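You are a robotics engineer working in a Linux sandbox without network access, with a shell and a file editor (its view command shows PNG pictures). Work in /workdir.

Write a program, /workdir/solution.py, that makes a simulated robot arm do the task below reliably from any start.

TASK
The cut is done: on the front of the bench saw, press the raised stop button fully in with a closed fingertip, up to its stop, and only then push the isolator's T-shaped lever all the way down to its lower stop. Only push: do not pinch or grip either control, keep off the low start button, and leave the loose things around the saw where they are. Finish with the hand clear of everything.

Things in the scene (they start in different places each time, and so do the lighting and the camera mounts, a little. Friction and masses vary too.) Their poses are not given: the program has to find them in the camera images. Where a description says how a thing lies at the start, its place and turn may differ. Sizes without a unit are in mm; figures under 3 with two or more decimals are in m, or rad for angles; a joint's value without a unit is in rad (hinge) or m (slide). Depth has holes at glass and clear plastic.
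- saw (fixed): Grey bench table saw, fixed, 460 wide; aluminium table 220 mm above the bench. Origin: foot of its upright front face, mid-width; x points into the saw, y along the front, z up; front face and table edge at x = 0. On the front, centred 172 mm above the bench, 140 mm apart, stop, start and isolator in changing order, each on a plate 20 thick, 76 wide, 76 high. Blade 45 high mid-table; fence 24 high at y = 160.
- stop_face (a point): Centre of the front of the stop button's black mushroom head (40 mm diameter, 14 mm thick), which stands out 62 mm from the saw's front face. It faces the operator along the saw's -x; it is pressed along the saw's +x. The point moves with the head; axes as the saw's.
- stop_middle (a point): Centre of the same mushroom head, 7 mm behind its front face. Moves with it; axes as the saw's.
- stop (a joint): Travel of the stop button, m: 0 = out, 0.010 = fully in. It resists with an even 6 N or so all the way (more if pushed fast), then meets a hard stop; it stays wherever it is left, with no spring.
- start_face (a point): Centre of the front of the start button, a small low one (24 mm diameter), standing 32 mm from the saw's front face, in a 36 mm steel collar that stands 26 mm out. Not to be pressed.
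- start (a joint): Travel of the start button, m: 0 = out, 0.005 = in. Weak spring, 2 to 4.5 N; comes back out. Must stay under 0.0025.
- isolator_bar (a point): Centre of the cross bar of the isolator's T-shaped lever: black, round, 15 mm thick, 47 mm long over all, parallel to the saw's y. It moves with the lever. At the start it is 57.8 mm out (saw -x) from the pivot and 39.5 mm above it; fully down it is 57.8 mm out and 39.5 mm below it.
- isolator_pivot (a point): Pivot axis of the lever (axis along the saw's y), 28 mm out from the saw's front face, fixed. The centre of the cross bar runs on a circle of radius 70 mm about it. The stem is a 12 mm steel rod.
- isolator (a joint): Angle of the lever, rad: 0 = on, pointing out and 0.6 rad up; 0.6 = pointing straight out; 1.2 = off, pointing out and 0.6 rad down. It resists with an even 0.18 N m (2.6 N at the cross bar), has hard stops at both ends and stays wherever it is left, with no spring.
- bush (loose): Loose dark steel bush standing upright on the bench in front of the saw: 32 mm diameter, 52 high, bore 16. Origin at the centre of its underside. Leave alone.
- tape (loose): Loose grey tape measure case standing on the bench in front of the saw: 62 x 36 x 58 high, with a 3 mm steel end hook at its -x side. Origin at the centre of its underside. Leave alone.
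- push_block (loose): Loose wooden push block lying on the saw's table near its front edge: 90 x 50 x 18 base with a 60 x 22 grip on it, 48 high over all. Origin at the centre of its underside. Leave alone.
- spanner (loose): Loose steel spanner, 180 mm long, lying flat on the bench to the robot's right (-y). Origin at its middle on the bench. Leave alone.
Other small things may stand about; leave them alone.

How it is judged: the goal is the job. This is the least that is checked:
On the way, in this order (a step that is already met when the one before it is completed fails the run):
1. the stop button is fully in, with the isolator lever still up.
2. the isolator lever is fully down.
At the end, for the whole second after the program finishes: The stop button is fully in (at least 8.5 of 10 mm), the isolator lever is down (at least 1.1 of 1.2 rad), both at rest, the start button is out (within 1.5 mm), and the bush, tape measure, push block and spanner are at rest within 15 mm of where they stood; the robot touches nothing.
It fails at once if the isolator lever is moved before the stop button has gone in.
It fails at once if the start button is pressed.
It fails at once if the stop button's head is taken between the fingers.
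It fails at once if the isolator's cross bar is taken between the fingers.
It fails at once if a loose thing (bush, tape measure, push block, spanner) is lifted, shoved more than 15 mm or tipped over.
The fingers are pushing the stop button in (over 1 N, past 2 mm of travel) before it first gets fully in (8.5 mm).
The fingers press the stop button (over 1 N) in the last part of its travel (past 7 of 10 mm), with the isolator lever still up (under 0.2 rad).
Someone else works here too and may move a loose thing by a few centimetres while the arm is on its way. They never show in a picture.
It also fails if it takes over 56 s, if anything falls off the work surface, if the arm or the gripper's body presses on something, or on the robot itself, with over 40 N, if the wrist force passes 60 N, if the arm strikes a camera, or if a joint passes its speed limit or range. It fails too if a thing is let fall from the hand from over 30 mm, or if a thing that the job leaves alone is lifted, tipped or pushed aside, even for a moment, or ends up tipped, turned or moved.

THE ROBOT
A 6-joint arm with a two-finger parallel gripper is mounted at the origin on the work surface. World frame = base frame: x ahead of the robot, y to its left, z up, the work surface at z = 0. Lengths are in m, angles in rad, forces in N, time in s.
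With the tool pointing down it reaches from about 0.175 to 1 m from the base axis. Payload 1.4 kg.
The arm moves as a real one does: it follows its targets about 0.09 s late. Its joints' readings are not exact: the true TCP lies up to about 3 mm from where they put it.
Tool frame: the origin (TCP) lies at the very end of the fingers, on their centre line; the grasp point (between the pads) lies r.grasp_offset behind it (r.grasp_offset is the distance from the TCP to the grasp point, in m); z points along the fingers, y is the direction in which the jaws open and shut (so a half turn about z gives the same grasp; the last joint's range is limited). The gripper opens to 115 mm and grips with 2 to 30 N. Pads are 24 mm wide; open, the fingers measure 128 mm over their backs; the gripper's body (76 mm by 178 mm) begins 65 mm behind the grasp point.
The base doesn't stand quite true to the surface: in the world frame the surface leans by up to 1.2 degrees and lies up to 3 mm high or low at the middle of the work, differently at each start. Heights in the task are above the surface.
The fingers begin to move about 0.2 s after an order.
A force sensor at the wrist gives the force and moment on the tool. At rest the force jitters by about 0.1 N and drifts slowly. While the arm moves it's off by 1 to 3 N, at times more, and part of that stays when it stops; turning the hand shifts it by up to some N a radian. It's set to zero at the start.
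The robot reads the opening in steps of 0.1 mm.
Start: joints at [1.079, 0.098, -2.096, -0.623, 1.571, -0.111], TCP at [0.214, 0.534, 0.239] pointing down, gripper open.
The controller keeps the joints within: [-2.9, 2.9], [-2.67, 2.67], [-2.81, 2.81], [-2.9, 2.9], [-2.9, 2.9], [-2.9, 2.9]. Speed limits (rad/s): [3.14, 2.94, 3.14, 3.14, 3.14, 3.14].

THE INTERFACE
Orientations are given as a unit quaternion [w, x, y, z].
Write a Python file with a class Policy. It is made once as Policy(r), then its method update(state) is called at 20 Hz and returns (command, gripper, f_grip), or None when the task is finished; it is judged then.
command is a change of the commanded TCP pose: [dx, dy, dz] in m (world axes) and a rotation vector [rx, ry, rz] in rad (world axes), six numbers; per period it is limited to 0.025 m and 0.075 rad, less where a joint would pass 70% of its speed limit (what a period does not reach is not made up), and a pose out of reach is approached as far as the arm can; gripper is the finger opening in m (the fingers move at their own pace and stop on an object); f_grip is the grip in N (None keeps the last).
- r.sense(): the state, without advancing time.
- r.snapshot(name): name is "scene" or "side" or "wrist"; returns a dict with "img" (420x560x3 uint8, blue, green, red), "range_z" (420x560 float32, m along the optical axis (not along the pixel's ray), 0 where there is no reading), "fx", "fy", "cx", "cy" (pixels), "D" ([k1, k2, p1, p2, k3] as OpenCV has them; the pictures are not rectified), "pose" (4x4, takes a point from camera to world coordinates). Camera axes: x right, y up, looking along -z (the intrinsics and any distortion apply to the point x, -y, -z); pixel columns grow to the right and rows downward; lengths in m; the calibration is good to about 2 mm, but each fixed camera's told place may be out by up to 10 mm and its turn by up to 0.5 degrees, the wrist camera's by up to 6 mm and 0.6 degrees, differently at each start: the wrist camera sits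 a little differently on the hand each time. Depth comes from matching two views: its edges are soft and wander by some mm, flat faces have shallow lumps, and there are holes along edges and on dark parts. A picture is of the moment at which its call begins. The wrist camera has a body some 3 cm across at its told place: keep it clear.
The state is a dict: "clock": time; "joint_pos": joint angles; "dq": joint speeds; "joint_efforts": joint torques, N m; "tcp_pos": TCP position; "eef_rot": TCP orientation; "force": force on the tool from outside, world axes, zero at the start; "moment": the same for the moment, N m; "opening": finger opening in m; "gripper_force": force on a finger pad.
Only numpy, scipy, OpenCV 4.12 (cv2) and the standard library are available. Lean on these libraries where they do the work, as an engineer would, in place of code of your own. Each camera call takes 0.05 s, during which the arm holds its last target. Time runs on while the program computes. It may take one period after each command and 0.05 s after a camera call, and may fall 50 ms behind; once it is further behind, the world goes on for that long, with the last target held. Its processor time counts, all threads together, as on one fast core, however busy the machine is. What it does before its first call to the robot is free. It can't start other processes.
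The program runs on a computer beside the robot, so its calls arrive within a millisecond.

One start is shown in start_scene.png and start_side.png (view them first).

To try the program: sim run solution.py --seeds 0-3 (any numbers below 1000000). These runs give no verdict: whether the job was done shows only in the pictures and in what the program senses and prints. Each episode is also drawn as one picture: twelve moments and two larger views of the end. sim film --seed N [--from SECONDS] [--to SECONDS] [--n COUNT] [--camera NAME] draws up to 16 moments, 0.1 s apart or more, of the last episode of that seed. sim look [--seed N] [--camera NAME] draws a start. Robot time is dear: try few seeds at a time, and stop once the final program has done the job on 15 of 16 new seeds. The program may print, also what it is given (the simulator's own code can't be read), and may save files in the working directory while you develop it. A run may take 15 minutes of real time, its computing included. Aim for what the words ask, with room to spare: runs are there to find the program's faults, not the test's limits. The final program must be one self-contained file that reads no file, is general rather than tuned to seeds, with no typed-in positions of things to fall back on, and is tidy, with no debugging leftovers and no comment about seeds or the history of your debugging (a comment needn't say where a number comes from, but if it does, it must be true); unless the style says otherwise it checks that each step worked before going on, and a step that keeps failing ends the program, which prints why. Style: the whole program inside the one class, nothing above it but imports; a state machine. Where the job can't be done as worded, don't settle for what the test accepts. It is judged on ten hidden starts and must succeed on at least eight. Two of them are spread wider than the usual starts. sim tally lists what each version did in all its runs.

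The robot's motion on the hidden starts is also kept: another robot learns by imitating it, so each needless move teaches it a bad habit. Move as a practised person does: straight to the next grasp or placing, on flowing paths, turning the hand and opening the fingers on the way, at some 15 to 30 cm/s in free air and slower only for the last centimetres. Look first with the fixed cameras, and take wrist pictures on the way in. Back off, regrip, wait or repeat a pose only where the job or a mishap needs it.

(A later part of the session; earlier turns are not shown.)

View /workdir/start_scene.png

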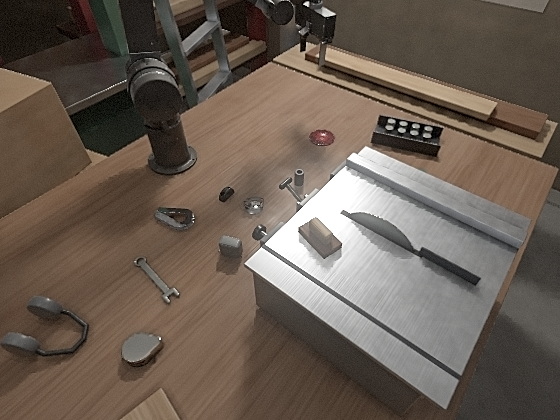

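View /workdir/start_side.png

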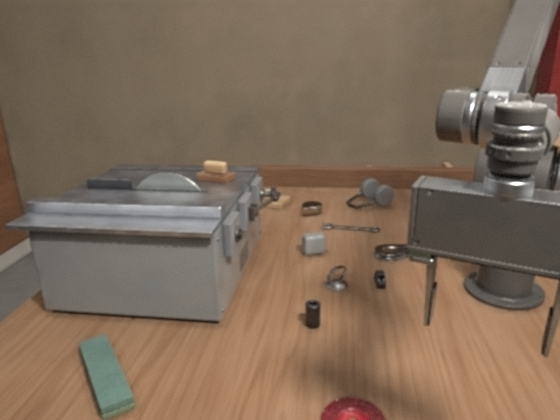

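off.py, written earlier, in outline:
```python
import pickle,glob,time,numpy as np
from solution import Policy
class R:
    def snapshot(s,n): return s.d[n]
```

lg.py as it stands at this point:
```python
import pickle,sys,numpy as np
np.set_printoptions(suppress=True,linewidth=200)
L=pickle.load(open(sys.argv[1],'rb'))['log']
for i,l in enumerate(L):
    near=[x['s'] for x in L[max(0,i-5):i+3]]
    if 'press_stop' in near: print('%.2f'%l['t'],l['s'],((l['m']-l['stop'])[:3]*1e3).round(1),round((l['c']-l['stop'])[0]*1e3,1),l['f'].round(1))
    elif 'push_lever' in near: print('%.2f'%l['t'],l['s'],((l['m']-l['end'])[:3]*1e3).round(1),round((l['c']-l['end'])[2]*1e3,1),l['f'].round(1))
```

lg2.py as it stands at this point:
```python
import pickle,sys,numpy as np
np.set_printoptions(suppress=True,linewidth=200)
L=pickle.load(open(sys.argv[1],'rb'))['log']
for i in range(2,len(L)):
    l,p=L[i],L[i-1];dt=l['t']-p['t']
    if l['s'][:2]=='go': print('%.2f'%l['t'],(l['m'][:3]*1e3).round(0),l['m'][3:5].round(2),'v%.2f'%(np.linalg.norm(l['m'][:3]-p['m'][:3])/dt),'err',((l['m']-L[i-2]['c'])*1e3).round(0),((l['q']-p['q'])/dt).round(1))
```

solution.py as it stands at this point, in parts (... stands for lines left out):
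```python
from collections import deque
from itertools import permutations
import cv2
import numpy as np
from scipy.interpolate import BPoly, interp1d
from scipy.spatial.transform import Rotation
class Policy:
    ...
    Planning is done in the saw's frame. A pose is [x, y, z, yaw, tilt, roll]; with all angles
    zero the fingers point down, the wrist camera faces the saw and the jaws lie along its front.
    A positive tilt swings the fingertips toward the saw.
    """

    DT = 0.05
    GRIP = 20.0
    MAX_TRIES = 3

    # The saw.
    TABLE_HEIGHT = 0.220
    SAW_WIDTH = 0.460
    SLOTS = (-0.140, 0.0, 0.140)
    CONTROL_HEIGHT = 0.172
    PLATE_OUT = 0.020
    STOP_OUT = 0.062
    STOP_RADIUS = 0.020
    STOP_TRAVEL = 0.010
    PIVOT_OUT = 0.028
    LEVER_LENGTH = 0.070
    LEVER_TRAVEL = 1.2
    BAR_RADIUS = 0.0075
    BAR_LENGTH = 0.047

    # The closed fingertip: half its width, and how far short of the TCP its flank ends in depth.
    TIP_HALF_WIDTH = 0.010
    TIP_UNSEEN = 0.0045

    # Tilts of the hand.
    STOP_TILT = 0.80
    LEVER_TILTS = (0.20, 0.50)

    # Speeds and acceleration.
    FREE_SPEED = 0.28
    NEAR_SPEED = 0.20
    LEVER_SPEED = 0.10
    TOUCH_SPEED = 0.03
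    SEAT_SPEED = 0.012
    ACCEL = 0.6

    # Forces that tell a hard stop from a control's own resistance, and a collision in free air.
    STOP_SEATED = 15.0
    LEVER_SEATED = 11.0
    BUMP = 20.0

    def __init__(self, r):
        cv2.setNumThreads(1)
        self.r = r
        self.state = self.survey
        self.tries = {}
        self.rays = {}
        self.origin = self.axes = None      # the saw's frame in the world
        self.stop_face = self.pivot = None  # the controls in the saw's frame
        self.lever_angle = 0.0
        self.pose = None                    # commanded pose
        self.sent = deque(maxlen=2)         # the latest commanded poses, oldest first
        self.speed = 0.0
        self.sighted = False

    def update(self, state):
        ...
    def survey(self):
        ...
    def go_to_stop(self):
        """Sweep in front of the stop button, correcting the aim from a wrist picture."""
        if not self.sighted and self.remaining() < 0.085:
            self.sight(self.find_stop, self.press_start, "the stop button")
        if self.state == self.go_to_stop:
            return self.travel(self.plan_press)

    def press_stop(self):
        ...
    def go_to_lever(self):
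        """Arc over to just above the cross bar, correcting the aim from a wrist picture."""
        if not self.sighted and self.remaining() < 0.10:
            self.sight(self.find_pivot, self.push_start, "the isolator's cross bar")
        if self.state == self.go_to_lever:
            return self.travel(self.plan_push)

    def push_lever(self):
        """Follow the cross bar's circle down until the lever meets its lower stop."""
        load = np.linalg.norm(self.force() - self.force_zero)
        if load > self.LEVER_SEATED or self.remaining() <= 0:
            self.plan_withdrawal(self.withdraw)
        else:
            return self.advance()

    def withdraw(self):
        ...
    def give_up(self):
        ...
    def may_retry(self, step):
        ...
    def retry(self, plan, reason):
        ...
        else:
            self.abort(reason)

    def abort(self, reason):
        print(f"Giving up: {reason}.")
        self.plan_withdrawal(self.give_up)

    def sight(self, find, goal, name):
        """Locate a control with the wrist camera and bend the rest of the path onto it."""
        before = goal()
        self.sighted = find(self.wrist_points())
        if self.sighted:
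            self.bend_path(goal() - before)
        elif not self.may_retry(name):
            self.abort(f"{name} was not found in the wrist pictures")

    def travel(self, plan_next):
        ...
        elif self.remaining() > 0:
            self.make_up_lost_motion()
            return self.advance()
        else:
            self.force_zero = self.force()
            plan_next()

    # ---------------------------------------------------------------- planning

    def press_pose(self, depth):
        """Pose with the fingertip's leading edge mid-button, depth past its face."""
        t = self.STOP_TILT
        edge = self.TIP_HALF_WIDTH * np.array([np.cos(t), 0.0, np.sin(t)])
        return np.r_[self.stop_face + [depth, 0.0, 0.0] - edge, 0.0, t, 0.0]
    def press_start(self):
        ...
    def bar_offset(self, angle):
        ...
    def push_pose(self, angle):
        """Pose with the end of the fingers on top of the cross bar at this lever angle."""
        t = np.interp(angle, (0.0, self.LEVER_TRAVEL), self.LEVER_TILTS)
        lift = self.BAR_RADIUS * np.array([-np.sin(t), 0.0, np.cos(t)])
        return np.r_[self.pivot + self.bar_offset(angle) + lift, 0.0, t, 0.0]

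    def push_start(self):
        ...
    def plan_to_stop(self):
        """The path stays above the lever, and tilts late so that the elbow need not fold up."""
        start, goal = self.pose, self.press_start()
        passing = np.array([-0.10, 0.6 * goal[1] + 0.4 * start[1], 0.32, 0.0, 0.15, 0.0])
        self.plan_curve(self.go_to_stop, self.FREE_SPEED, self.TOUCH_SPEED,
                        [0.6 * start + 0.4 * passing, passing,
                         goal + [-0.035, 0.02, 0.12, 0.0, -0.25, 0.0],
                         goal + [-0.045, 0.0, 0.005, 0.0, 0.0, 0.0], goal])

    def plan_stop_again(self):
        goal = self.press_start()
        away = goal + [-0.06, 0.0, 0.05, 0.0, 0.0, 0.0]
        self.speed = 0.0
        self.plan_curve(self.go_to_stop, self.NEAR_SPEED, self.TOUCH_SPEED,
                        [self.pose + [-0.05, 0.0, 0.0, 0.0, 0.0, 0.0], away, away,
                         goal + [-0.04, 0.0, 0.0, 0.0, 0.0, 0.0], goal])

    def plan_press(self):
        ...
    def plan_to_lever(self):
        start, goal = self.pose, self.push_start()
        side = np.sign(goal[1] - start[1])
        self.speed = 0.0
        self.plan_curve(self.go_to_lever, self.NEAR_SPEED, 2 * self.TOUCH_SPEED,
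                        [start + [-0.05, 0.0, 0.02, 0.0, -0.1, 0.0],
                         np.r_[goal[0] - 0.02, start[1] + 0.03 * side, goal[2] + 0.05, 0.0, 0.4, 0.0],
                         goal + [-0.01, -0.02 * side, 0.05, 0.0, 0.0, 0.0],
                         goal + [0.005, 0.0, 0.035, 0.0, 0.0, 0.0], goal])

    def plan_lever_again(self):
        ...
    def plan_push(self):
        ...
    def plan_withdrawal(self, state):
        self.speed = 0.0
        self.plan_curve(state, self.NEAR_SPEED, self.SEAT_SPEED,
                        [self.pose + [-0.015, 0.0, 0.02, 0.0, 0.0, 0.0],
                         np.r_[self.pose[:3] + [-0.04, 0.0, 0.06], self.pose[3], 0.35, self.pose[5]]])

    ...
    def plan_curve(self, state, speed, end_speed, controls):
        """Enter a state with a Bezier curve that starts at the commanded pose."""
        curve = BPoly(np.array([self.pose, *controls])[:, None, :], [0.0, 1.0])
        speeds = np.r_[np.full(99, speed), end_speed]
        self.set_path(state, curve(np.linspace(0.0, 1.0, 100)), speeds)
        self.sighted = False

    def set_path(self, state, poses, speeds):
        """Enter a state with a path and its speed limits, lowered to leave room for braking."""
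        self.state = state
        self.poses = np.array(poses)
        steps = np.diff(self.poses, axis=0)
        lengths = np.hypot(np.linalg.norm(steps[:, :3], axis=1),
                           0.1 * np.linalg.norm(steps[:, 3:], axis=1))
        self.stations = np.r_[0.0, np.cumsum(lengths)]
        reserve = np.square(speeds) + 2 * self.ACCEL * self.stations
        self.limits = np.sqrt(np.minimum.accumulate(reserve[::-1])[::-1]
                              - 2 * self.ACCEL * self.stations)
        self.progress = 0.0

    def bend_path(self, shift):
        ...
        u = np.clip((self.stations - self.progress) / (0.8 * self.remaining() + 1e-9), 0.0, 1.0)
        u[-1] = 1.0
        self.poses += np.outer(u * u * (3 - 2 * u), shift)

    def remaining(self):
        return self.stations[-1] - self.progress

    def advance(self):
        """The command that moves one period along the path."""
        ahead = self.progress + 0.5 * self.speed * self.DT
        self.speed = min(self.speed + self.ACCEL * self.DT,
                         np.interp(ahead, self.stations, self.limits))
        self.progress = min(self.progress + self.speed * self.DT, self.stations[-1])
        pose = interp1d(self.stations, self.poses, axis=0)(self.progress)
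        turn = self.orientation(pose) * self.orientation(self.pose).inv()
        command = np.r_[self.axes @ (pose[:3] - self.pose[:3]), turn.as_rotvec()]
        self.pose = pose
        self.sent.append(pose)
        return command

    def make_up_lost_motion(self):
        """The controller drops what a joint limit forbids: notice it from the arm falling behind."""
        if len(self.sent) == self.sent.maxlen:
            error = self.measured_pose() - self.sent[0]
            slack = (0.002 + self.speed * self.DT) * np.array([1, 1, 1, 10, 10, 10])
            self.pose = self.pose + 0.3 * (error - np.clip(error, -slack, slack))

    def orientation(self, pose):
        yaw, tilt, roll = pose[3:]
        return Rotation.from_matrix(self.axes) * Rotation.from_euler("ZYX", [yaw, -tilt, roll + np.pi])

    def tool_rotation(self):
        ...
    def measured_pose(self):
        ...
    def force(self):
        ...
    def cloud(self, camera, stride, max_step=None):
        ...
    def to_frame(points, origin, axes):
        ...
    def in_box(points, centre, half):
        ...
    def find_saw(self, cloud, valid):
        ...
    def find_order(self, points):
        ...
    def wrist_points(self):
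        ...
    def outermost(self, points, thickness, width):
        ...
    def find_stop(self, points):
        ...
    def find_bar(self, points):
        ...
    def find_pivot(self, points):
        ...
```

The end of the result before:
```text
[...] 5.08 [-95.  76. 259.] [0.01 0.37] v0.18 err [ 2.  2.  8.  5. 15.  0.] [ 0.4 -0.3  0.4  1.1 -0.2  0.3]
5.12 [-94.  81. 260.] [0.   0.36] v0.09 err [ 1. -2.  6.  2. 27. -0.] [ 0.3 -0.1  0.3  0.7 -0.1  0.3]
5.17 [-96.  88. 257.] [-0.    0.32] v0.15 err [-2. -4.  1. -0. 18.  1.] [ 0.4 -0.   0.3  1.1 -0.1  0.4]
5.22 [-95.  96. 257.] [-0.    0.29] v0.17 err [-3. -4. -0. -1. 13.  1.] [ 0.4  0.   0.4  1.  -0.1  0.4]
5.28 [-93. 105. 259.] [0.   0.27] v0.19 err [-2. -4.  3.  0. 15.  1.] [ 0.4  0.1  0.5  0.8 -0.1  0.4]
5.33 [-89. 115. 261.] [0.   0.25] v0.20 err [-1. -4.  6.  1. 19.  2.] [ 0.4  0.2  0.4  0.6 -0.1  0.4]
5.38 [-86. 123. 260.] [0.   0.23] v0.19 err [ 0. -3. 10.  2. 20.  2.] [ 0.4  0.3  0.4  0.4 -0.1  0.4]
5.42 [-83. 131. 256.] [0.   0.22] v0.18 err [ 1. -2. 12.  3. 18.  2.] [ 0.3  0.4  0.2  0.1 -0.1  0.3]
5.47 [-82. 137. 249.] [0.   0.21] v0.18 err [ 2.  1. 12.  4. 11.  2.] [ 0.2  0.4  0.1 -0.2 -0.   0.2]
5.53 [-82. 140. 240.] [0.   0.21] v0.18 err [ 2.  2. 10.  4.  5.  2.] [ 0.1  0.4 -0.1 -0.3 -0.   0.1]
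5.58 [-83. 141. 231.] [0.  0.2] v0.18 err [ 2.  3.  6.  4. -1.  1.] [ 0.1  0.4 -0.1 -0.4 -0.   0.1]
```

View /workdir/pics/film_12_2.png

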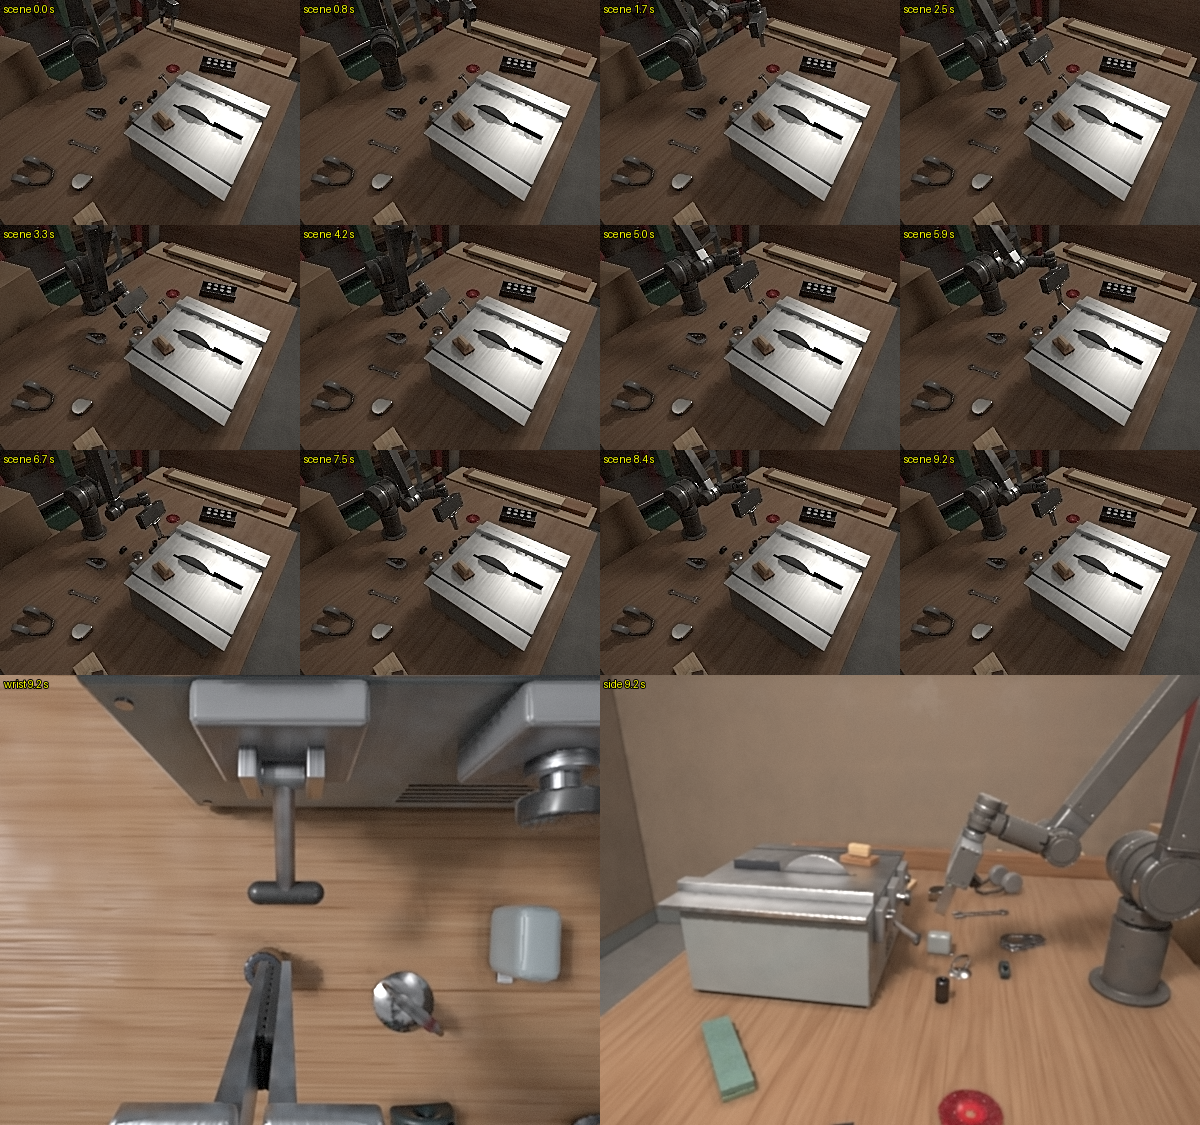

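```bash
cd /workdir; cat > ed.py <<'E'
s=open('solution.py').read()
def rep(a,b):
    global s
    assert s.count(a)==1,a
    s=s.replace(a,b)
rep('''    # Tilts of the hand.
    STOP_TILT = 0.80
''','''    # Where the forearm ends, in the tool's frame.
    WRIST = (-0.168, 0.0, -0.212)

    # Tilts of the hand.
    STOP_TILT = 0.70
''')
rep("NEAR_SPEED = 0.20","NEAR_SPEED = 0.24")
rep("SEAT_SPEED = 0.012","SEAT_SPEED = 0.014")
rep("ACCEL = 0.6","ACCEL = 0.5")
rep("LEVER_SEATED = 11.0\n    BUMP = 20.0","LEVER_SEATED = 9.0\n    BUMP = 25.0")
rep("deque(maxlen=2) ","deque(maxlen=3) ")
rep('''        self.speed = 0.0
        self.sighted = False

''','''        self.speed = 0.0
        self.poised = self.sighted = False  # a wrist picture is due / has shown the control

''')
rep('''        if not self.sighted and self.remaining() < 0.085:
            self.sight(self.find_stop, self.press_start, "the stop button")
        if self.state == self.go_to_stop:
            return self.travel(self.plan_press)
''','''        return self.travel("the stop button", self.find_stop, self.press_start, self.plan_press)
''')
rep('''        if not self.sighted and self.remaining() < 0.10:
            self.sight(self.find_pivot, self.push_start, "the isolator's cross bar")
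        if self.state == self.go_to_lever:
            return self.travel(self.plan_push)
''','''        return self.travel("the cross bar", self.find_pivot, self.push_start, self.plan_push)
''')
rep('''        load = np.linalg.norm(self.force() - self.force_zero)
        if load > self.LEVER_SEATED or self.remaining() <= 0:
''','''        load = self.force() - self.force_zero
        arm = self.measured_pose()[:3] - self.pivot
        resistance = np.cross(arm, load)[1] / np.hypot(arm[0], arm[2])
        if resistance > self.LEVER_SEATED or np.linalg.norm(load) > self.BUMP or self.remaining() <= 0:
''')
a=s.index("    def sight(self");b=s.index("    # ---------------------------------------------------------------- planning")
s=s[:a]+'''    def travel(self, name, find, goal, plan_next):
        """One period of a move through free air to a control, which is sighted on the way.

        The arm holds its target during a picture, so the steps before and after it are longer.
        """
        if np.linalg.norm(self.now["force"]) > self.BUMP and self.progress > 0.03:
            return self.abort("the hand ran into something")
        periods = 1.0
        if not self.sighted and self.remaining() < self.SIGHT_RANGE:
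            periods = 1.5
            if self.poised:
                before = goal()
                self.sighted = find(self.wrist_points())
                if self.sighted:
                    self.bend_path(goal() - before)
                elif not self.may_retry(name):
                    return self.abort(f"{name} was not found in the wrist pictures")
            self.poised = True
        elif self.remaining() <= 0:
            self.force_zero = self.force()
            return plan_next()
        self.make_up_lost_motion()
        return self.advance(periods)

'''+s[b:]
rep("    MAX_TRIES = 3\n","    MAX_TRIES = 3\n    SIGHT_RANGE = 0.11  # path left to go when the wrist camera looks at a control\n")
rep('''        """Pose with the end of the fingers on top of the cross bar at this lever angle."""
        t = np.interp(angle, (0.0, self.LEVER_TRAVEL), self.LEVER_TILTS)
        lift = self.BAR_RADIUS * np.array([-np.sin(t), 0.0, np.cos(t)])
        return np.r_[self.pivot + self.bar_offset(angle) + lift, 0.0, t, 0.0]
''','''        """Pose with the end of the fingers on the cross bar, which rolls across it unslipping."""
        t = np.interp(angle, (0.0, self.LEVER_TRAVEL), self.LEVER_TILTS)
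        rolled = angle - self.LEVER_TRAVEL / 2 - (t - np.mean(self.LEVER_TILTS))
        up, inward = np.array([[-np.sin(t), 0.0, np.cos(t)], [np.cos(t), 0.0, np.sin(t)]])
        tip = self.pivot + self.bar_offset(angle) + self.BAR_RADIUS * (up - rolled * inward)
        return np.r_[tip, 0.0, t, 0.0]
''')
rep('''        """The path stays above the lever, and tilts late so that the elbow need not fold up."""
        start, goal = self.pose, self.press_start()
        passing = np.array([-0.10, 0.6 * goal[1] + 0.4 * start[1], 0.32, 0.0, 0.15, 0.0])
''','''        """The path stays above the lever. At a close saw the hand tilts late, to spare the elbow."""
        start, goal = self.pose, self.press_start()
        tilt = np.interp(np.linalg.norm(self.origin[:2]), (0.53, 0.60), (0.15, self.STOP_TILT))
        passing = np.array([-0.10, 0.6 * goal[1] + 0.4 * start[1], 0.32, 0.0, tilt, 0.0])
''')
rep("goal + [-0.035, 0.02, 0.12, 0.0, -0.25, 0.0]","goal + [-0.035, 0.02, 0.12, 0.0, 0.4 * (tilt - self.STOP_TILT), 0.0]")
rep("start + [-0.05, 0.0, 0.02, 0.0, -0.1, 0.0]","start + [-0.05, 0.0, 0.02, 0.0, 0.0, 0.0]")
rep("goal[2] + 0.05, 0.0, 0.4, 0.0]","goal[2] + 0.05, 0.0, 0.6, 0.0]")
rep("goal + [-0.01, -0.02 * side, 0.05, 0.0, 0.0, 0.0]","goal + [-0.01, -0.02 * side, 0.05, 0.0, 0.1, 0.0]")
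rep("self.pose[3], 0.35, self.pose[5]]","self.pose[3:]]")
rep("np.r_[self.pose[:3] + [-0.04, 0.0, 0.06], self.pose[3:]]","self.pose + [-0.035, 0.0, 0.06, 0.0, 0.0, 0.0]")
rep('''speeds)
        self.sighted = False''','''speeds)
        self.poised = self.sighted = False''')
rep('''        """Enter a state with a path and its speed limits, lowered to leave room for braking."""''','''        """Enter a state with a path and its speed limits, lowered to leave room for braking.

        Distance along the path is that of the fingertip or the wrist, whichever moves further.
        """''')
rep('''        steps = np.diff(self.poses, axis=0)
        lengths = np.hypot(np.linalg.norm(steps[:, :3], axis=1),
                           0.1 * np.linalg.norm(steps[:, 3:], axis=1))
''','''        tips = self.poses[:, :3]
        wrists = tips + self.orientation(self.poses).apply(self.WRIST) @ self.axes
        lengths = np.linalg.norm(np.diff([tips, wrists], axis=1), axis=2).max(axis=0)
''')
rep('''def advance(self):
        """The command that moves one period along the path."""''','''def advance(self, periods=1.0):
        """The command that moves on along the path."""''')
rep("self.progress + self.speed * self.DT, self","self.progress + self.speed * self.DT * periods, self")
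rep("error = self.measured_pose() - self.sent[0]","error = self.measured_pose() - (self.sent[0] + self.sent[1]) / 2")
rep("(0.002 + self.speed","(0.004 + self.speed")
rep('''        yaw, tilt, roll = pose[3:]
        return Rotation.from_matrix(self.axes) * Rotation.from_euler("ZYX", [yaw, -tilt, roll + np.pi])
''','''        angles = pose[..., 3:] * [1.0, -1.0, 1.0] + [0.0, 0.0, np.pi]
        return Rotation.from_matrix(self.axes) * Rotation.from_euler("ZYX", angles)
''')
open('solution.py','w').write(s)
E
python ed.py
cat > off2.py <<'E'
from off import *
from scipy.spatial.transform import Rotation as Rot
st0=pickle.load(open(sorted(glob.glob('d/cap*'))[0],'rb'))['st']
print('elbow/clear tip/clear body/steps/wrist1 speed')
for x in(.53,.56,.6,.68):
   for yaw in(-.2,0,.2):
    o=[]
    for ys,yb in((-.14,0),(0,.14),(.14,-.14)):
      P=Policy(None);P.now=st0;P.origin=np.array([x,0,0]);P.axes=Rot.from_euler('z',yaw).as_matrix();P.stop_face=np.array([-.062,ys,.172]);P.pivot=np.array([-.028,yb,.172]);P.pose=P.measured_pose()
      res=[]
      for k,pl in enumerate((P.plan_to_stop,P.plan_press,P.plan_to_lever,P.plan_push,lambda:P.plan_withdrawal(None))):
        pl();Q=[];C=[];T=[];B=[];V=[]
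        while P.remaining()>0:
            V.append(np.linalg.norm(P.advance()[:3])*20);Rm=P.orientation(P.pose).as_matrix();Q.append(ik(P.origin+P.axes@P.pose[:3],Rm));T.append(P.pose[4])
            v=P.pose[:3]-P.pivot-P.bar_offset(0);v[1]=max(0,abs(v[1])-.0235);C.append(np.linalg.norm(v)-.0075 if (k==0 or v[1]>0) else 1)
            b=(P.pivot+P.bar_offset(0)+np.outer(np.linspace(-.016,.016,5),[0,1,0])-P.pose[:3])@P.axes.T@Rm
            B.append(np.linalg.norm(np.maximum(0,abs(b-[0,0,-.12])-[.038,.089,.0435]),axis=1).min()-.0075)
        Q=np.array(Q);q4=np.array(T)-Q[:,3]+Q[:,1]/2
        if k in(0,2):res.append('%.2f/%d/%d/%d/%.1f'%(Q[:,1].max(),min(C)*1e3,min(B)*1e3,len(Q),abs(np.diff(q4)).max()*20))
        if k==4:res.append('%.2f'%Q[:,1].max())
        if x==.6 and yaw==0 and ys==0 and k in(0,2): print(np.round(V,2))
      o.append(' '.join(res))
    print(x,yaw,' | '.join(o))
E
python off2.py
```

```text
elbow/clear tip/clear body/steps/wrist1 speed
0.53 -0.2 2.81/50/42/66/2.1 2.77/40/33/32/1.6 2.77 | 2.75/60/42/58/2.0 2.71/40/33/32/1.5 2.62 | 2.59/252/171/51/1.6 2.65/36/81/41/1.0 2.82
0.53 0 2.75/43/42/67/1.7 2.70/40/33/32/1.4 2.79 | 2.78/51/42/59/2.0 2.74/40/33/32/1.6 2.72 | 2.70/253/171/51/1.9 2.71/36/81/41/1.2 2.73
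0.53 0.2 2.68/38/42/69/1.4 2.62/40/33/32/1.2 2.78 | 2.79/44/42/60/1.9 2.75/40/33/32/1.6 2.81 | 2.80/253/171/51/2.1 2.77/36/81/41/1.4 2.63
0.56 -0.2 2.75/51/42/65/1.6 2.70/40/33/32/1.5 2.70 | 2.69/61/42/58/1.6 2.64/40/33/32/1.4 2.55 | 2.53/252/171/51/1.4 2.59/36/81/41/0.9 2.75
0.56 0 2.70/44/42/67/1.3 2.63/40/33/32/1.3 2.72 | 2.72/52/42/58/1.6 2.67/40/33/32/1.4 2.66 | 2.64/253/171/50/1.6 2.64/36/81/41/1.1 2.66
0.56 0.2 2.66/39/42/68/1.1 2.55/40/33/32/1.2 2.71 | 2.73/45/42/59/1.5 2.68/40/33/32/1.4 2.74 | 2.74/253/171/50/1.7 2.70/36/81/41/1.2 2.56
0.6 -0.2 2.68/53/42/65/0.9 2.60/40/33/32/1.3 2.61 | 2.60/64/42/58/1.0 2.54/40/33/32/1.3 2.46 | 2.45/252/171/51/1.0 2.49/36/81/41/0.8 2.66
[0.02 0.05 0.08 0.1  0.12 0.15 0.17 0.2  0.22 0.25 0.27 0.28 0.28 0.28
 0.28 0.28 0.28 0.28 0.28 0.28 0.28 0.28 0.28 0.28 0.28 0.28 0.28 0.28
 0.28 0.28 0.28 0.28 0.28 0.28 0.28 0.28 0.28 0.28 0.28 0.28 0.28 0.28
 0.28 0.28 0.28 0.28 0.28 0.28 0.25 0.23 0.2  0.18 0.15 0.13 0.1  0.08
 0.05 0.03]
[0.02 0.05 0.07 0.1  0.12 0.13 0.15 0.16 0.17 0.18 0.17 0.17 0.16 0.16
 0.16 0.16 0.15 0.15 0.15 0.15 0.15 0.16 0.16 0.16 0.17 0.17 0.17 0.17
 0.14 0.12 0.09 0.07]
0.6 0 2.67/45/42/67/0.7 2.54/40/33/32/1.2 2.63 | 2.64/53/42/58/0.9 2.57/40/33/32/1.3 2.57 | 2.56/253/171/50/1.0 2.55/36/81/41/0.9 2.57
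0.6 0.2 2.66/39/42/68/0.6 2.46/40/33/32/1.1 2.62 | 2.67/46/42/59/0.8 2.58/40/33/32/1.2 2.65 | 2.66/253/171/50/1.1 2.60/36/81/41/1.1 2.47
0.68 -0.2 2.51/57/42/68/0.7 2.41/40/33/32/1.1 2.42 | 2.41/67/42/61/0.8 2.35/40/33/32/1.1 2.28 | 2.28/252/171/55/0.8 2.30/36/81/41/0.7 2.47
0.68 0 2.52/48/42/70/0.5 2.35/40/33/32/1.1 2.43 | 2.46/56/42/62/0.7 2.38/40/33/32/1.1 2.38 | 2.38/253/171/54/0.8 2.36/36/81/41/0.8 2.39
0.68 0.2 2.52/41/42/71/0.5 2.27/40/33/32/1.0 2.42 | 2.51/48/42/62/0.6 2.39/40/33/32/1.1 2.47 | 2.48/253/171/54/0.8 2.41/36/81/41/0.9 2.29
```

```bash
cd /workdir; sed -i 's/self.pose + \[-0.035, 0.0, 0.06, 0.0, 0.0, 0.0\]/self.pose + [-0.03, 0.0, 0.06, 0.0, -0.12, 0.0]/' solution.py; rm d/run*; cat solution.py wrap.txt > dbg.py; sim run dbg.py --seeds 1-4; python lg.py d/run_56396.pkl;  python lg.py d/run_59273.pkl | grep -v stop; python lg2.py d/run_56396.pkl | tail -55
```

```text
seed 1: ran (9.7 s)
  peaks (forces smoothed over 0.04 s; joint_speed as a share of its limit): {'wrist_N': 21.39, 'joint_speed': 0.44}
  printed:
    Done: the stop button is in and the isolator is down.
    origin [0.593 0.07  0.   ] yaw 0.01 stop [-0.071  0.154  0.166] piv [-0.038  0.014  0.167] 
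     seat depth 10.2 lever end [-0.8  0.1  1. ] angle 1.181 elbow 2.60 {}
seed 2: ran (10.45 s)
  peaks (forces smoothed over 0.04 s; joint_speed as a share of its limit): {'wrist_N': 22.63, 'joint_speed': 0.57}
  printed:
    Done: the stop button is in and the isolator is down.
    origin [ 0.564 -0.029 -0.   ] yaw -0.00 stop [-0.065  0.001  0.169] piv [-0.03   0.138  0.169] 
     seat depth 10.5 lever end [-0.3  0.5  1.6] angle 1.182 elbow 2.72 {}
seed 3: ran (11.2 s)
  peaks (forces smoothed over 0.04 s; joint_speed as a share of its limit): {'wrist_N': 25.51, 'joint_speed': 0.35}
  printed:
    Done: the stop button is in and the isolator is down.
    origin [ 0.593  0.022 -0.006] yaw 0.11 stop [-0.064 -0.131  0.173] piv [-0.029  0.143  0.176] 
     seat depth 9.9 lever end [ 0.1 -0.   0.9] angle 1.205 elbow 2.69 {}
seed 4: ran (9.7 s)
  peaks (forces smoothed over 0.04 s; joint_speed as a share of its limit): {'wrist_N': 23.07, 'joint_speed': 0.4}
  printed:
    Done: the stop button is in and the isolator is down.
    origin [0.608 0.032 0.008] yaw -0.10 stop [-0.06   0.146  0.161] piv [-0.026  0.007  0.161] 
     seat depth 9.4 lever end [-1.   0.2  2.2] angle 1.178 elbow 2.54 {}
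seed 1 drawn, picture: /workdir/pics/film_16_1.png
seed 2 drawn, picture: /workdir/pics/film_16_2.png
seed 3 drawn, picture: /workdir/pics/film_16_3.png
seed 4 drawn, picture: /workdir/pics/film_16_4.png
4 run
3.00 go_to_stop [-15.4  -1.   -0.9] -8.0 [-1.4 -1.3 -0.4]
3.05 go_to_stop [-11.6  -1.1  -0.8] -6.5 [-1.4 -1.6 -0.6]
3.10 press_stop [-8.8 -0.9  0.8] -5.0 [-1.1 -0.9 -0.4]
3.15 press_stop [-7.2 -0.5  2.1] -3.5 [-1.1 -1.   0.1]
3.20 press_stop [-6.1 -0.1  2.8] -2.0 [-1.8 -1.1  0. ]
3.25 press_stop [-4.9  0.2  3. ] -0.5 [-1.8 -1.1 -0.1]
3.30 press_stop [-3.3  0.4  3.1] 1.0 [-1.6 -1.2 -0.1]
3.35 press_stop [-1.6  0.5  3.3] 2.5 [-1.2 -1.2  0.1]
3.40 press_stop [0.1 0.5 3.2] 3.9 [-6.7 -0.7  1.1]
3.45 press_stop [1.4 0.5 3. ] 5.1 [-8.3 -0.8  3.4]
3.50 press_stop [2.8 0.5 2.9] 6.1 [-8.3 -1.5  4.9]
3.55 press_stop [4.1 0.5 2.8] 6.9 [-8.  -1.2  5.2]
3.60 press_stop [5.3 0.5 2.8] 7.6 [-7.9 -1.2  5.4]
3.65 press_stop [6.3 0.5 2.8] 8.3 [-7.9 -1.2  4.8]
3.70 press_stop [7.1 0.5 2.8] 9.0 [-7.9 -1.2  4.9]
3.75 press_stop [7.8 0.5 2.8] 9.7 [-8.2 -1.   5. ]
3.80 press_stop [8.4 0.5 2.8] 10.4 [-8.  -1.   5.3]
3.85 press_stop [9.1 0.5 2.8] 11.1 [-8.1 -0.9  5.4]
3.90 press_stop [9.8 0.5 2.8] 11.8 [-8.  -1.   5.1]
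3.95 press_stop [10.3  0.5  2.7] 12.5 [-14.7  -0.7   7. ]
4.00 press_stop [10.5  0.5  2.6] 11.3 [-20.3  -0.8   9.3]
4.05 go_to_lever [10.5  0.5  2.6] 9.1 [-22.1  -1.6  10.7]
4.10 go_to_lever [10.5  0.6  2.6] 5.9 [-21.   -1.8  10.6]
4.15 go_to_lever [10.1  0.6  2.8] 1.9 [-7.8 -2.5  5.1]
4.20 go_to_lever [8.6 1.  2.9] -2.3 [-1.6 -0.7 -0.3]
4.25 go_to_lever [5.8 1.3 4.1] -6.6 [-0.7 -0.9 -0.6]
5.55 go_to_lever [ 17.2  -0.1 106.7] 88.9 [-1.2 -0.3  0.3]
5.60 go_to_lever [16.3  0.8 99. ] 85.5 [-1. -0.  0.]
5.65 push_lever [14.8  0.8 92.4] 81.9 [-1.1 -0.5 -0.7]
5.70 push_lever [12.5  0.5 87.3] 79.8 [-0.7 -0.9 -0.2]
5.75 push_lever [ 9.7  0.1 83.8] 77.7 [-1.1 -1.2 -0.5]
5.80 push_lever [ 7.6 -0.  82. ] 75.5 [-0.2 -0.8  1.6]
5.85 push_lever [ 6. -0. 81.] 73.3 [-0.3 -1.2  2.1]
5.90 push_lever [ 4.6 -0.  79.5] 71.0 [-0.2 -1.   2.1]
5.95 push_lever [ 3.2 -0.1 77.7] 68.7 [-0.1 -1.   1.7]
6.00 push_lever [ 1.9 -0.1 75.6] 66.3 [-1.2 -1.2  2.6]
6.05 push_lever [ 0.5 -0.1 73.2] 63.9 [-3.7 -1.1  4.2]
6.10 push_lever [-0.9 -0.1 70.6] 61.4 [-4.2 -1.3  3.8]
6.15 push_lever [-2.2 -0.1 68.1] 59.0 [-4.3 -1.1  3.9]
6.20 push_lever [-3.3 -0.2 65.5] 56.5 [-4.3 -1.5  3.8]
6.25 push_lever [-4.4 -0.2 63. ] 53.9 [-5.  -2.2  4. ]
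6.30 push_lever [-5.4 -0.2 60.4] 51.4 [-4.8 -2.3  3.7]
6.35 push_lever [-6.3 -0.2 57.8] 48.8 [-5.7 -1.4  3.7]
6.40 push_lever [-7.  -0.2 55.2] 46.2 [-6.  -2.1  3.5]
6.45 push_lever [-7.7 -0.3 52.6] 43.5 [-5.8 -2.   3.7]
6.50 push_lever [-8.3 -0.3 49.9] 40.9 [-6.  -2.5  3.2]
6.55 push_lever [-8.8 -0.3 47.2] 38.2 [-5.5 -2.2  3. ]
6.60 push_lever [-9.2 -0.3 44.5] 35.6 [-6.2 -2.7  2.7]
6.65 push_lever [-9.5 -0.3 41.9] 32.9 [-6.  -2.5  2.3]
6.70 push_lever [-9.7 -0.4 39.2] 30.2 [-5.4 -2.3  2.1]
6.75 push_lever [-9.8 -0.4 36.4] 27.5 [-5.2 -2.1  2.4]
6.80 push_lever [-9.8 -0.4 33.7] 24.8 [-5.1 -2.3  2.1]
6.85 push_lever [-9.6 -0.4 31. ] 22.1 [-5.5 -2.4  2.4]
6.90 push_lever [-9.4 -0.4 28.3] 19.5 [-6.  -2.6  2. ]
6.95 push_lever [-9.1 -0.4 25.6] 17.1 [-5.5 -2.4  2.1]
7.00 push_lever [-8.7 -0.5 22.9] 15.0 [-5.3 -2.9  1.9]
7.05 push_lever [-8.2 -0.5 20.2] 13.2 [-4.8 -2.4  1.7]
7.10 push_lever [-7.6 -0.5 17.6] 11.6 [-4.1 -2.5  2. ]
7.15 push_lever [-7.  -0.5 15.3] 10.2 [-3.2 -2.3  2.1]
7.20 push_lever [-6.5 -0.5 13.4] 9.0 [-3.5 -2.4  1.9]
7.25 push_lever [-6.  -0.6 11.9] 8.0 [-3.2 -2.5  2.1]
7.30 push_lever [-5.6 -0.6 10.7] 7.1 [-2.2 -2.5  2.3]
7.35 push_lever [-5.2 -0.6  9.7] 6.3 [-2.8 -2.2  2. ]
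7.40 push_lever [-4.7 -0.5  8.7] 5.7 [-3.3 -3.   1.8]
7.45 push_lever [-4.3 -0.4  7.7] 5.1 [-3.6 -3.3  1.4]
7.50 push_lever [-3.8 -0.2  7. ] 4.6 [-4.1 -3.   1.3]
7.55 push_lever [-3.4 -0.   6.3] 4.1 [-4.2 -3.1  1.5]
7.60 push_lever [-3.   0.1  5.8] 3.7 [-4.1 -2.9  1.5]
7.65 push_lever [-2.6  0.3  5.3] 3.3 [-4.4 -3.   1.2]
7.70 push_lever [-2.3  0.4  4.9] 3.0 [-4.3 -2.7  0.9]
7.75 push_lever [-2.1  0.4  4.5] 2.6 [-4.5 -2.8  0.7]
7.80 push_lever [-1.9  0.5  4.1] 2.3 [-4.6 -2.7  0.9]
7.85 push_lever [-1.6  0.5  3.8] 1.9 [-4.7 -2.7  1. ]
7.90 push_lever [-1.4  0.5  3.5] 1.6 [-4.9 -2.9  0.8]
7.95 push_lever [-1.2  0.5  3.1] 1.2 [-4.7 -2.8  1.1]
8.00 push_lever [-1.   0.5  2.8] 0.8 [-4.5 -2.8  1.2]
8.05 push_lever [-0.8  0.5  2.4] 0.5 [-4.4 -2.4  1.2]
8.10 push_lever [-0.6  0.5  2. ] 0.1 [-4.4 -2.6  1.6]
8.15 push_lever [-0.4  0.5  1.7] -0.4 [-7.9 -2.9  4.3]
8.20 push_lever [-0.3  0.5  1.6] 0.6 [-11.4  -3.    7.1]
8.25 withdraw [-0.2  0.5  1.4] 2.6 [-14.1  -3.1  10.4]
8.30 withdraw [-0.2  0.5  1.4] 5.5 [-13.5  -3.2   9.8]
8.35 withdraw [-0.6  0.5  1.7] 9.2 [-2.2 -2.4  2.7]
8.40 withdraw [-1.9  0.6  2.4] 13.7 [-0.8 -0.8 -0.6]
8.45 withdraw [-4.   0.6  4.7] 18.9 [-0.5 -1.3 -0.8]
3.35 go_to_lever [10.3  0.4  1.7] 8.4 [-25.2  -2.    8.9]
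3.40 go_to_lever [10.3  0.4  1.7] 5.2 [-23.5  -1.5   8.6]
3.45 go_to_lever [9.8 0.3 2. ] 1.3 [-10.    0.4   3.1]
3.50 go_to_lever [ 8.2 -0.1  1.9] -3.0 [-4.7  0.3 -2.8]
3.55 go_to_lever [ 5.3 -0.6  3. ] -7.3 [-4.5  0.5 -2.8]
4.85 go_to_lever [ 17.    1.1 106.1] 88.9 [-3.6 -0.7  0.1]
4.90 go_to_lever [16.   0.  97.8] 85.5 [-4.2 -0.  -0.7]
4.95 push_lever [14.4 -0.1 90.4] 81.9 [-4.4 -0.4 -1.3]
5.00 push_lever [12.1 -0.2 84.9] 79.8 [-4.5 -0.4 -0.6]
5.05 push_lever [ 9.8 -0.1 81.7] 77.7 [-3.4 -0.4  1.1]
5.10 push_lever [ 7.7 -0.  80. ] 75.5 [-2.8  0.1  1.5]
5.15 push_lever [ 5.9  0.1 78.6] 73.2 [-3.1 -0.2  1.9]
5.20 push_lever [ 4.4  0.2 77.3] 71.0 [-3.3  0.   1.7]
5.25 push_lever [ 2.9  0.3 75.6] 68.7 [-3.4  0.2  1. ]
5.30 push_lever [ 1.6  0.3 73.6] 66.3 [-3.5 -0.5  1.7]
5.35 push_lever [ 0.3  0.3 71.3] 63.9 [-3.4 -0.9  1.6]
5.40 push_lever [-0.9  0.3 68.9] 61.4 [-3.7 -0.7  1.6]
5.45 push_lever [-2.1  0.2 66.5] 59.0 [-3.7 -0.6  1.5]
5.50 push_lever [-3.1  0.2 64.1] 56.5 [-3.7 -0.7  1.4]
5.55 push_lever [-4.1  0.2 61.6] 53.9 [-3.1 -0.5  1.6]
5.60 push_lever [-4.9  0.2 59.2] 51.4 [-4.   0.   1.2]
5.65 push_lever [-5.7  0.2 56.7] 48.8 [-3.4 -0.4  0.9]
5.70 push_lever [-6.4  0.2 54.2] 46.2 [-3.8 -0.8  1.3]
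5.75 push_lever [-7.   0.2 51.6] 43.5 [-3.4 -0.1  1.4]
5.80 push_lever [-7.5  0.2 49. ] 40.9 [-3.5 -0.8  1.2]
5.85 push_lever [-8.   0.2 46.5] 38.2 [-3.9 -0.8  1.4]
5.90 push_lever [-8.3  0.1 43.8] 35.6 [-4.2 -0.3  1.4]
5.95 push_lever [-8.6  0.1 41.2] 32.9 [-4.3 -0.6  1.2]
6.00 push_lever [-8.7  0.1 38.6] 30.2 [-4.5 -1.4  1.7]
6.05 push_lever [-8.8  0.1 35.9] 27.5 [-3.5 -1.2  1.9]
6.10 push_lever [-8.7  0.1 33.2] 24.8 [-4.1 -0.7  1.4]
6.15 push_lever [-8.6  0.1 30.5] 22.1 [-4.  -0.8  1.5]
6.20 push_lever [-8.3  0.1 27.9] 19.5 [-4.5 -0.5  1.7]
6.25 push_lever [-8.   0.  25.2] 17.1 [-4.2 -0.6  1.9]
6.30 push_lever [-7.6  0.  22.5] 15.0 [-4.1 -1.   1.3]
6.35 push_lever [-7.1  0.1 19.8] 13.2 [-4.5 -1.1  1.3]
6.40 push_lever [-6.7  0.1 17.1] 11.6 [-4.2 -0.1  2. ]
6.45 push_lever [-6.3  0.1 14.6] 10.2 [-3.7 -0.4  1.4]
6.50 push_lever [-5.8  0.2 12.7] 9.0 [-3.5 -0.8  1.5]
6.55 push_lever [-5.2  0.1 11.2] 8.0 [-3.9  0.   1.8]
6.60 push_lever [-4.8  0.1  9.9] 7.1 [-4.  -0.4  1.5]
6.65 push_lever [-4.4  0.1  8.8] 6.3 [-3.7 -0.5  2. ]
6.70 push_lever [-4.1  0.1  7.8] 5.7 [-4.4 -0.8  2. ]
6.75 push_lever [-3.9  0.2  6.9] 5.1 [-3.9 -0.3  1.9]
6.80 push_lever [-3.6  0.2  6.2] 4.6 [-4.1 -0.1  1.4]
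6.85 push_lever [-3.2  0.2  5.5] 4.1 [-4.7  0.1  1.3]
6.90 push_lever [-2.9  0.1  4.9] 3.7 [-5.  -0.3  1.1]
6.95 push_lever [-2.7  0.1  4.4] 3.3 [-5.4 -0.1  1.3]
7.00 push_lever [-2.4  0.1  4. ] 3.0 [-5.3 -0.3  1.2]
7.05 push_lever [-2.2  0.1  3.5] 2.6 [-5.4 -0.5  0.8]
7.10 push_lever [-2.   0.1  3.2] 2.3 [-6.1 -0.5  0.9]
7.15 push_lever [-1.8  0.1  2.8] 1.9 [-6.4 -0.3  0.8]
7.20 push_lever [-1.6  0.1  2.4] 1.6 [-6.8 -0.5  0.5]
7.25 push_lever [-1.4  0.1  2.1] 1.2 [-7.  -0.5  0.5]
7.30 push_lever [-1.2  0.1  1.7] 0.8 [-7.1 -0.6  0.3]
7.35 push_lever [-1.   0.1  1.3] 0.5 [-7.8 -0.6  1. ]
7.40 push_lever [-0.9  0.1  1.1] 0.1 [-12.6  -0.7   4.7]
7.45 push_lever [-0.8  0.1  1. ] 1.1 [-16.3  -0.7   7.5]
7.50 withdraw [-0.6  0.1  0.9] 3.1 [-19.8  -0.8  10.4]
7.55 withdraw [-0.7  0.1  0.9] 6.0 [-17.1  -1.    9.4]
7.60 withdraw [-1.1  0.1  1.2] 9.7 [-4.9 -0.3  1.5]
7.65 withdraw [-2.5  0.1  1.7] 14.2 [-4.5 -0.5 -1.6]
7.70 withdraw [-4.7  0.   3.9] 19.4 [-4.7 -0.3 -1.5]
1.85 [-155.  215.  279.] [0.23 0.42] v0.28 err [-3.  9.  3. 14. -4.  0.] [-0.7  0.  -0.3 -0.6  0.1 -0.2]
1.90 [-150.  202.  278.] [0.21 0.43] v0.28 err [-3.  9.  4. 14. -3.  0.] [-0.7  0.1 -0.3 -0.6  0.1 -0.2]
1.95 [-146.  188.  277.] [0.19 0.45] v0.28 err [-3.  9.  4. 13. -2.  0.] [-0.7  0.1 -0.2 -0.7  0.1 -0.2]
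2.00 [-142.  175.  275.] [0.17 0.46] v0.28 err [-3.  9.  5. 12. -2.  0.] [-0.7  0.2 -0.2 -0.7  0.1 -0.2]
2.05 [-138.  162.  273.] [0.15 0.48] v0.28 err [-3.  9.  5. 12. -1.  0.] [-0.7  0.2 -0.2 -0.8  0.1 -0.2]
2.10 [-135.  148.  271.] [0.13 0.5 ] v0.28 err [-3.  9.  6. 11. -1.  0.] [-0.7  0.3 -0.2 -0.9  0.2 -0.3]
2.15 [-131.  135.  268.] [0.11 0.51] v0.28 err [-2.  9.  6. 10. -1.  0.] [-0.7  0.4 -0.2 -0.9  0.2 -0.3]
2.20 [-128.  122.  264.] [0.09 0.53] v0.28 err [-2.  9.  7. 10. -0. -0.] [-0.7  0.5 -0.2 -1.   0.2 -0.3]
2.25 [-125.  109.  261.] [0.08 0.55] v0.28 err [-2.  9.  7.  9.  0. -0.] [-0.7  0.6 -0.2 -1.1  0.2 -0.3]
2.30 [-122.   96.  256.] [0.06 0.56] v0.28 err [-2.  9.  8.  8.  1. -1.] [-0.7  0.7 -0.2 -1.2  0.2 -0.3]
2.35 [-120.   83.  251.] [0.05 0.58] v0.28 err [-2.  8.  9.  7.  1. -1.] [-0.7  0.8 -0.2 -1.2  0.3 -0.3]
2.40 [-117.   71.  245.] [0.04 0.6 ] v0.28 err [-2.  8.  9.  6.  1. -1.] [-0.7  0.9 -0.1 -1.3  0.3 -0.3]
2.45 [-115.   59.  239.] [0.03 0.61] v0.27 err [-2.  7. 10.  5.  2. -2.] [-0.7  1.  -0.1 -1.4  0.3 -0.3]
2.55 [-111.   37.  222.] [0.01 0.63] v0.29 err [-1.  0.  3. -4.  2. -1.] [-0.6  1.2 -0.1 -1.4  0.3 -0.3]
2.60 [-110.   30.  214.] [0.01 0.64] v0.21 err [ -2.   6.   8.  -0. -11.   1.] [-0.4  1.   0.  -1.1  0.3 -0.3]
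2.65 [-108.   22.  209.] [0.01 0.66] v0.20 err [-2.  5. 12.  1.  1. -2.] [-0.4  1.3  0.  -1.6  0.3 -0.3]
2.70 [-106.   15.  199.] [0.   0.67] v0.24 err [-2.  3. 10. -1.  0. -2.] [-0.4  1.3  0.1 -1.4  0.2 -0.2]
2.75 [-105.   10.  188.] [-0.    0.68] v0.24 err [-3.  2.  6. -5. -6.  0.] [-0.3  1.2  0.1 -1.1  0.2 -0.1]
2.80 [-103.    6.  179.] [-0.01  0.68] v0.20 err [ -4.   1.   4.  -7. -10.   2.] [-0.2  1.1  0.2 -0.9  0.1 -0.1]
2.85 [-100.    4.  172.] [-0.01  0.68] v0.16 err [ -5.   1.   2.  -8. -12.   3.] [-0.1  0.9  0.2 -0.7  0.1 -0.1]
2.90 [-97.   2. 167.] [-0.01  0.68] v0.13 err [ -5.   0.  -0.  -8. -12.   4.] [-0.   0.7  0.2 -0.5  0.  -0. ]
2.95 [-92.   1. 164.] [-0.01  0.69] v0.11 err [ -5.  -1.  -1.  -7. -11.   3.] [ 0.   0.4  0.2 -0.3  0.   0. ]
3.00 [-88.  -0. 162.] [-0.01  0.69] v0.09 err [-4. -1. -2. -7. -9.  3.] [ 0.   0.3  0.2 -0.1 -0.   0. ]
3.05 [-84.  -0. 162.] [-0.01  0.7 ] v0.08 err [-3. -1. -1. -5. -5.  2.] [ 0.   0.1  0.2 -0.  -0.   0. ]
4.05 [-62.   2. 165.] [0.  0.7] v0.00 err [-2.  1.  3.  1.  4. -3.] [ 0.  0.  0.  0. -0.  0.]
4.10 [-62.   2. 165.] [0.  0.7] v0.00 err [-1.  1.  2.  1.  4. -3.] [ 0. -0. -0.  0. -0.  0.]
4.15 [-63.   2. 166.] [0.  0.7] v0.01 err [ 1.  1.  1.  1.  4. -2.] [-0. -0. -0.  0.  0. -0.]
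4.20 [-64.   2. 166.] [0.  0.7] v0.03 err [ 3.  1. -1.  1.  1. -0.] [-0.  -0.1 -0.1  0.1  0.  -0. ]
4.25 [-67.   2. 167.] [0.  0.7] v0.06 err [ 4.  1. -2.  1. -0.  0.] [-0.  -0.2 -0.2  0.1  0.  -0. ]
4.30 [-71.   3. 169.] [-0.    0.69] v0.10 err [ 4.  0. -4. -0. -1.  1.] [-0.  -0.3 -0.2  0.2  0.  -0. ]
4.35 [-76.   4. 172.] [-0.    0.69] v0.12 err [ 3.  0. -5. -1. -2.  2.] [-0.  -0.5 -0.3  0.3 -0.  -0. ]
4.40 [-81.   5. 177.] [-0.    0.68] v0.13 err [ 2. -1. -7. -2. -3.  3.] [ 0.  -0.7 -0.3  0.5 -0.  -0. ]
4.45 [-85.   7. 182.] [-0.    0.67] v0.14 err [ 1. -2. -8. -3. -3.  3.] [ 0.1 -0.8 -0.2  0.8 -0.1  0. ]
4.50 [-89.  10. 189.] [-0.    0.66] v0.16 err [ 1. -2. -9. -4. -2.  3.] [ 0.1 -1.  -0.2  1.  -0.1  0.1]
4.55 [-92.  14. 196.] [-0.    0.65] v0.18 err [ 0. -3. -8. -4.  0.  3.] [ 0.2 -1.1 -0.1  1.2 -0.2  0.1]
4.60 [-94.  18. 204.] [-0.    0.63] v0.19 err [-0. -3. -7. -4.  4.  2.] [ 0.2 -1.2 -0.1  1.3 -0.2  0.2]
4.65 [-95.  23. 213.] [-0.    0.62] v0.19 err [-0. -4. -5. -3.  9.  1.] [ 0.3 -1.1 -0.   1.4 -0.2  0.2]
4.70 [-96.  29. 220.] [-0.    0.61] v0.19 err [-1. -4. -4. -2. 12.  0.] [ 0.3 -1.1  0.   1.4 -0.2  0.2]
4.75 [-97.  34. 227.] [-0.    0.59] v0.17 err [-1. -4. -3. -1. 15.  0.] [ 0.3 -1.   0.1  1.4 -0.2  0.2]
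4.80 [-97.  40. 233.] [-0.    0.57] v0.17 err [-1. -4. -2. -1. 17. -0.] [ 0.4 -0.9  0.2  1.4 -0.2  0.3]
4.85 [-97.  46. 238.] [-0.    0.55] v0.16 err [-1. -4. -1. -1. 18. -0.] [ 0.4 -0.8  0.2  1.4 -0.2  0.3]
4.90 [-97.  52. 243.] [-0.    0.53] v0.16 err [-1. -4. -1. -1. 19. -0.] [ 0.4 -0.7  0.2  1.3 -0.2  0.3]
4.95 [-96.  59. 247.] [-0.    0.51] v0.16 err [-1. -4. -0. -0. 20.  0.] [ 0.4 -0.6  0.3  1.3 -0.2  0.3]
5.00 [-96.  66. 250.] [-0.    0.49] v0.15 err [-2. -4.  0. -0. 21.  0.] [ 0.4 -0.5  0.3  1.2 -0.2  0.3]
5.05 [-95.  73. 254.] [-0.    0.46] v0.15 err [-2. -4.  1. -0. 22.  0.] [ 0.4 -0.4  0.3  1.2 -0.2  0.3]
5.10 [-94.  80. 256.] [-0.    0.44] v0.15 err [-2. -5.  1. -1. 22.  0.] [ 0.4 -0.3  0.4  1.2 -0.2  0.3]
5.20 [-90.  95. 261.] [0.   0.39] v0.17 err [-0. -0.  3.  2. 12.  1.] [ 0.4 -0.2  0.4  1.1 -0.2  0.3]
5.25 [-89. 101. 262.] [-0.    0.36] v0.13 err [-1. -6.  4. -0. 34.  1.] [ 0.3 -0.   0.4  0.8 -0.1  0.3]
5.30 [-88. 109. 260.] [-0.    0.33] v0.16 err [-3. -5.  3. -1. 27.  1.] [ 0.4  0.1  0.4  1.1 -0.1  0.4]
5.35 [-86. 117. 259.] [0.  0.3] v0.16 err [-3. -5.  5.  0. 27.  1.] [ 0.4  0.2  0.5  0.9 -0.1  0.3]
5.40 [-83. 124. 258.] [0.   0.27] v0.16 err [-1. -4.  8.  1. 30.  1.] [ 0.3  0.3  0.5  0.7 -0.1  0.3]
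5.45 [-80. 131. 254.] [0.   0.25] v0.16 err [ 0. -3. 11.  2. 29.  1.] [ 0.3  0.4  0.4  0.5 -0.   0.2]
5.50 [-78. 135. 248.] [0.   0.23] v0.15 err [ 2. -1. 11.  2. 24.  1.] [ 0.2  0.4  0.2  0.2 -0.   0.2]
5.55 [-78. 138. 241.] [0.   0.22] v0.16 err [ 2.  0. 10.  3. 15.  1.] [ 0.1  0.4  0.1 -0.  -0.   0.1]
5.60 [-78. 139. 233.] [0.   0.21] v0.15 err [2. 1. 7. 2. 7. 1.] [ 0.1  0.3 -0.1 -0.2 -0.   0.1]
```

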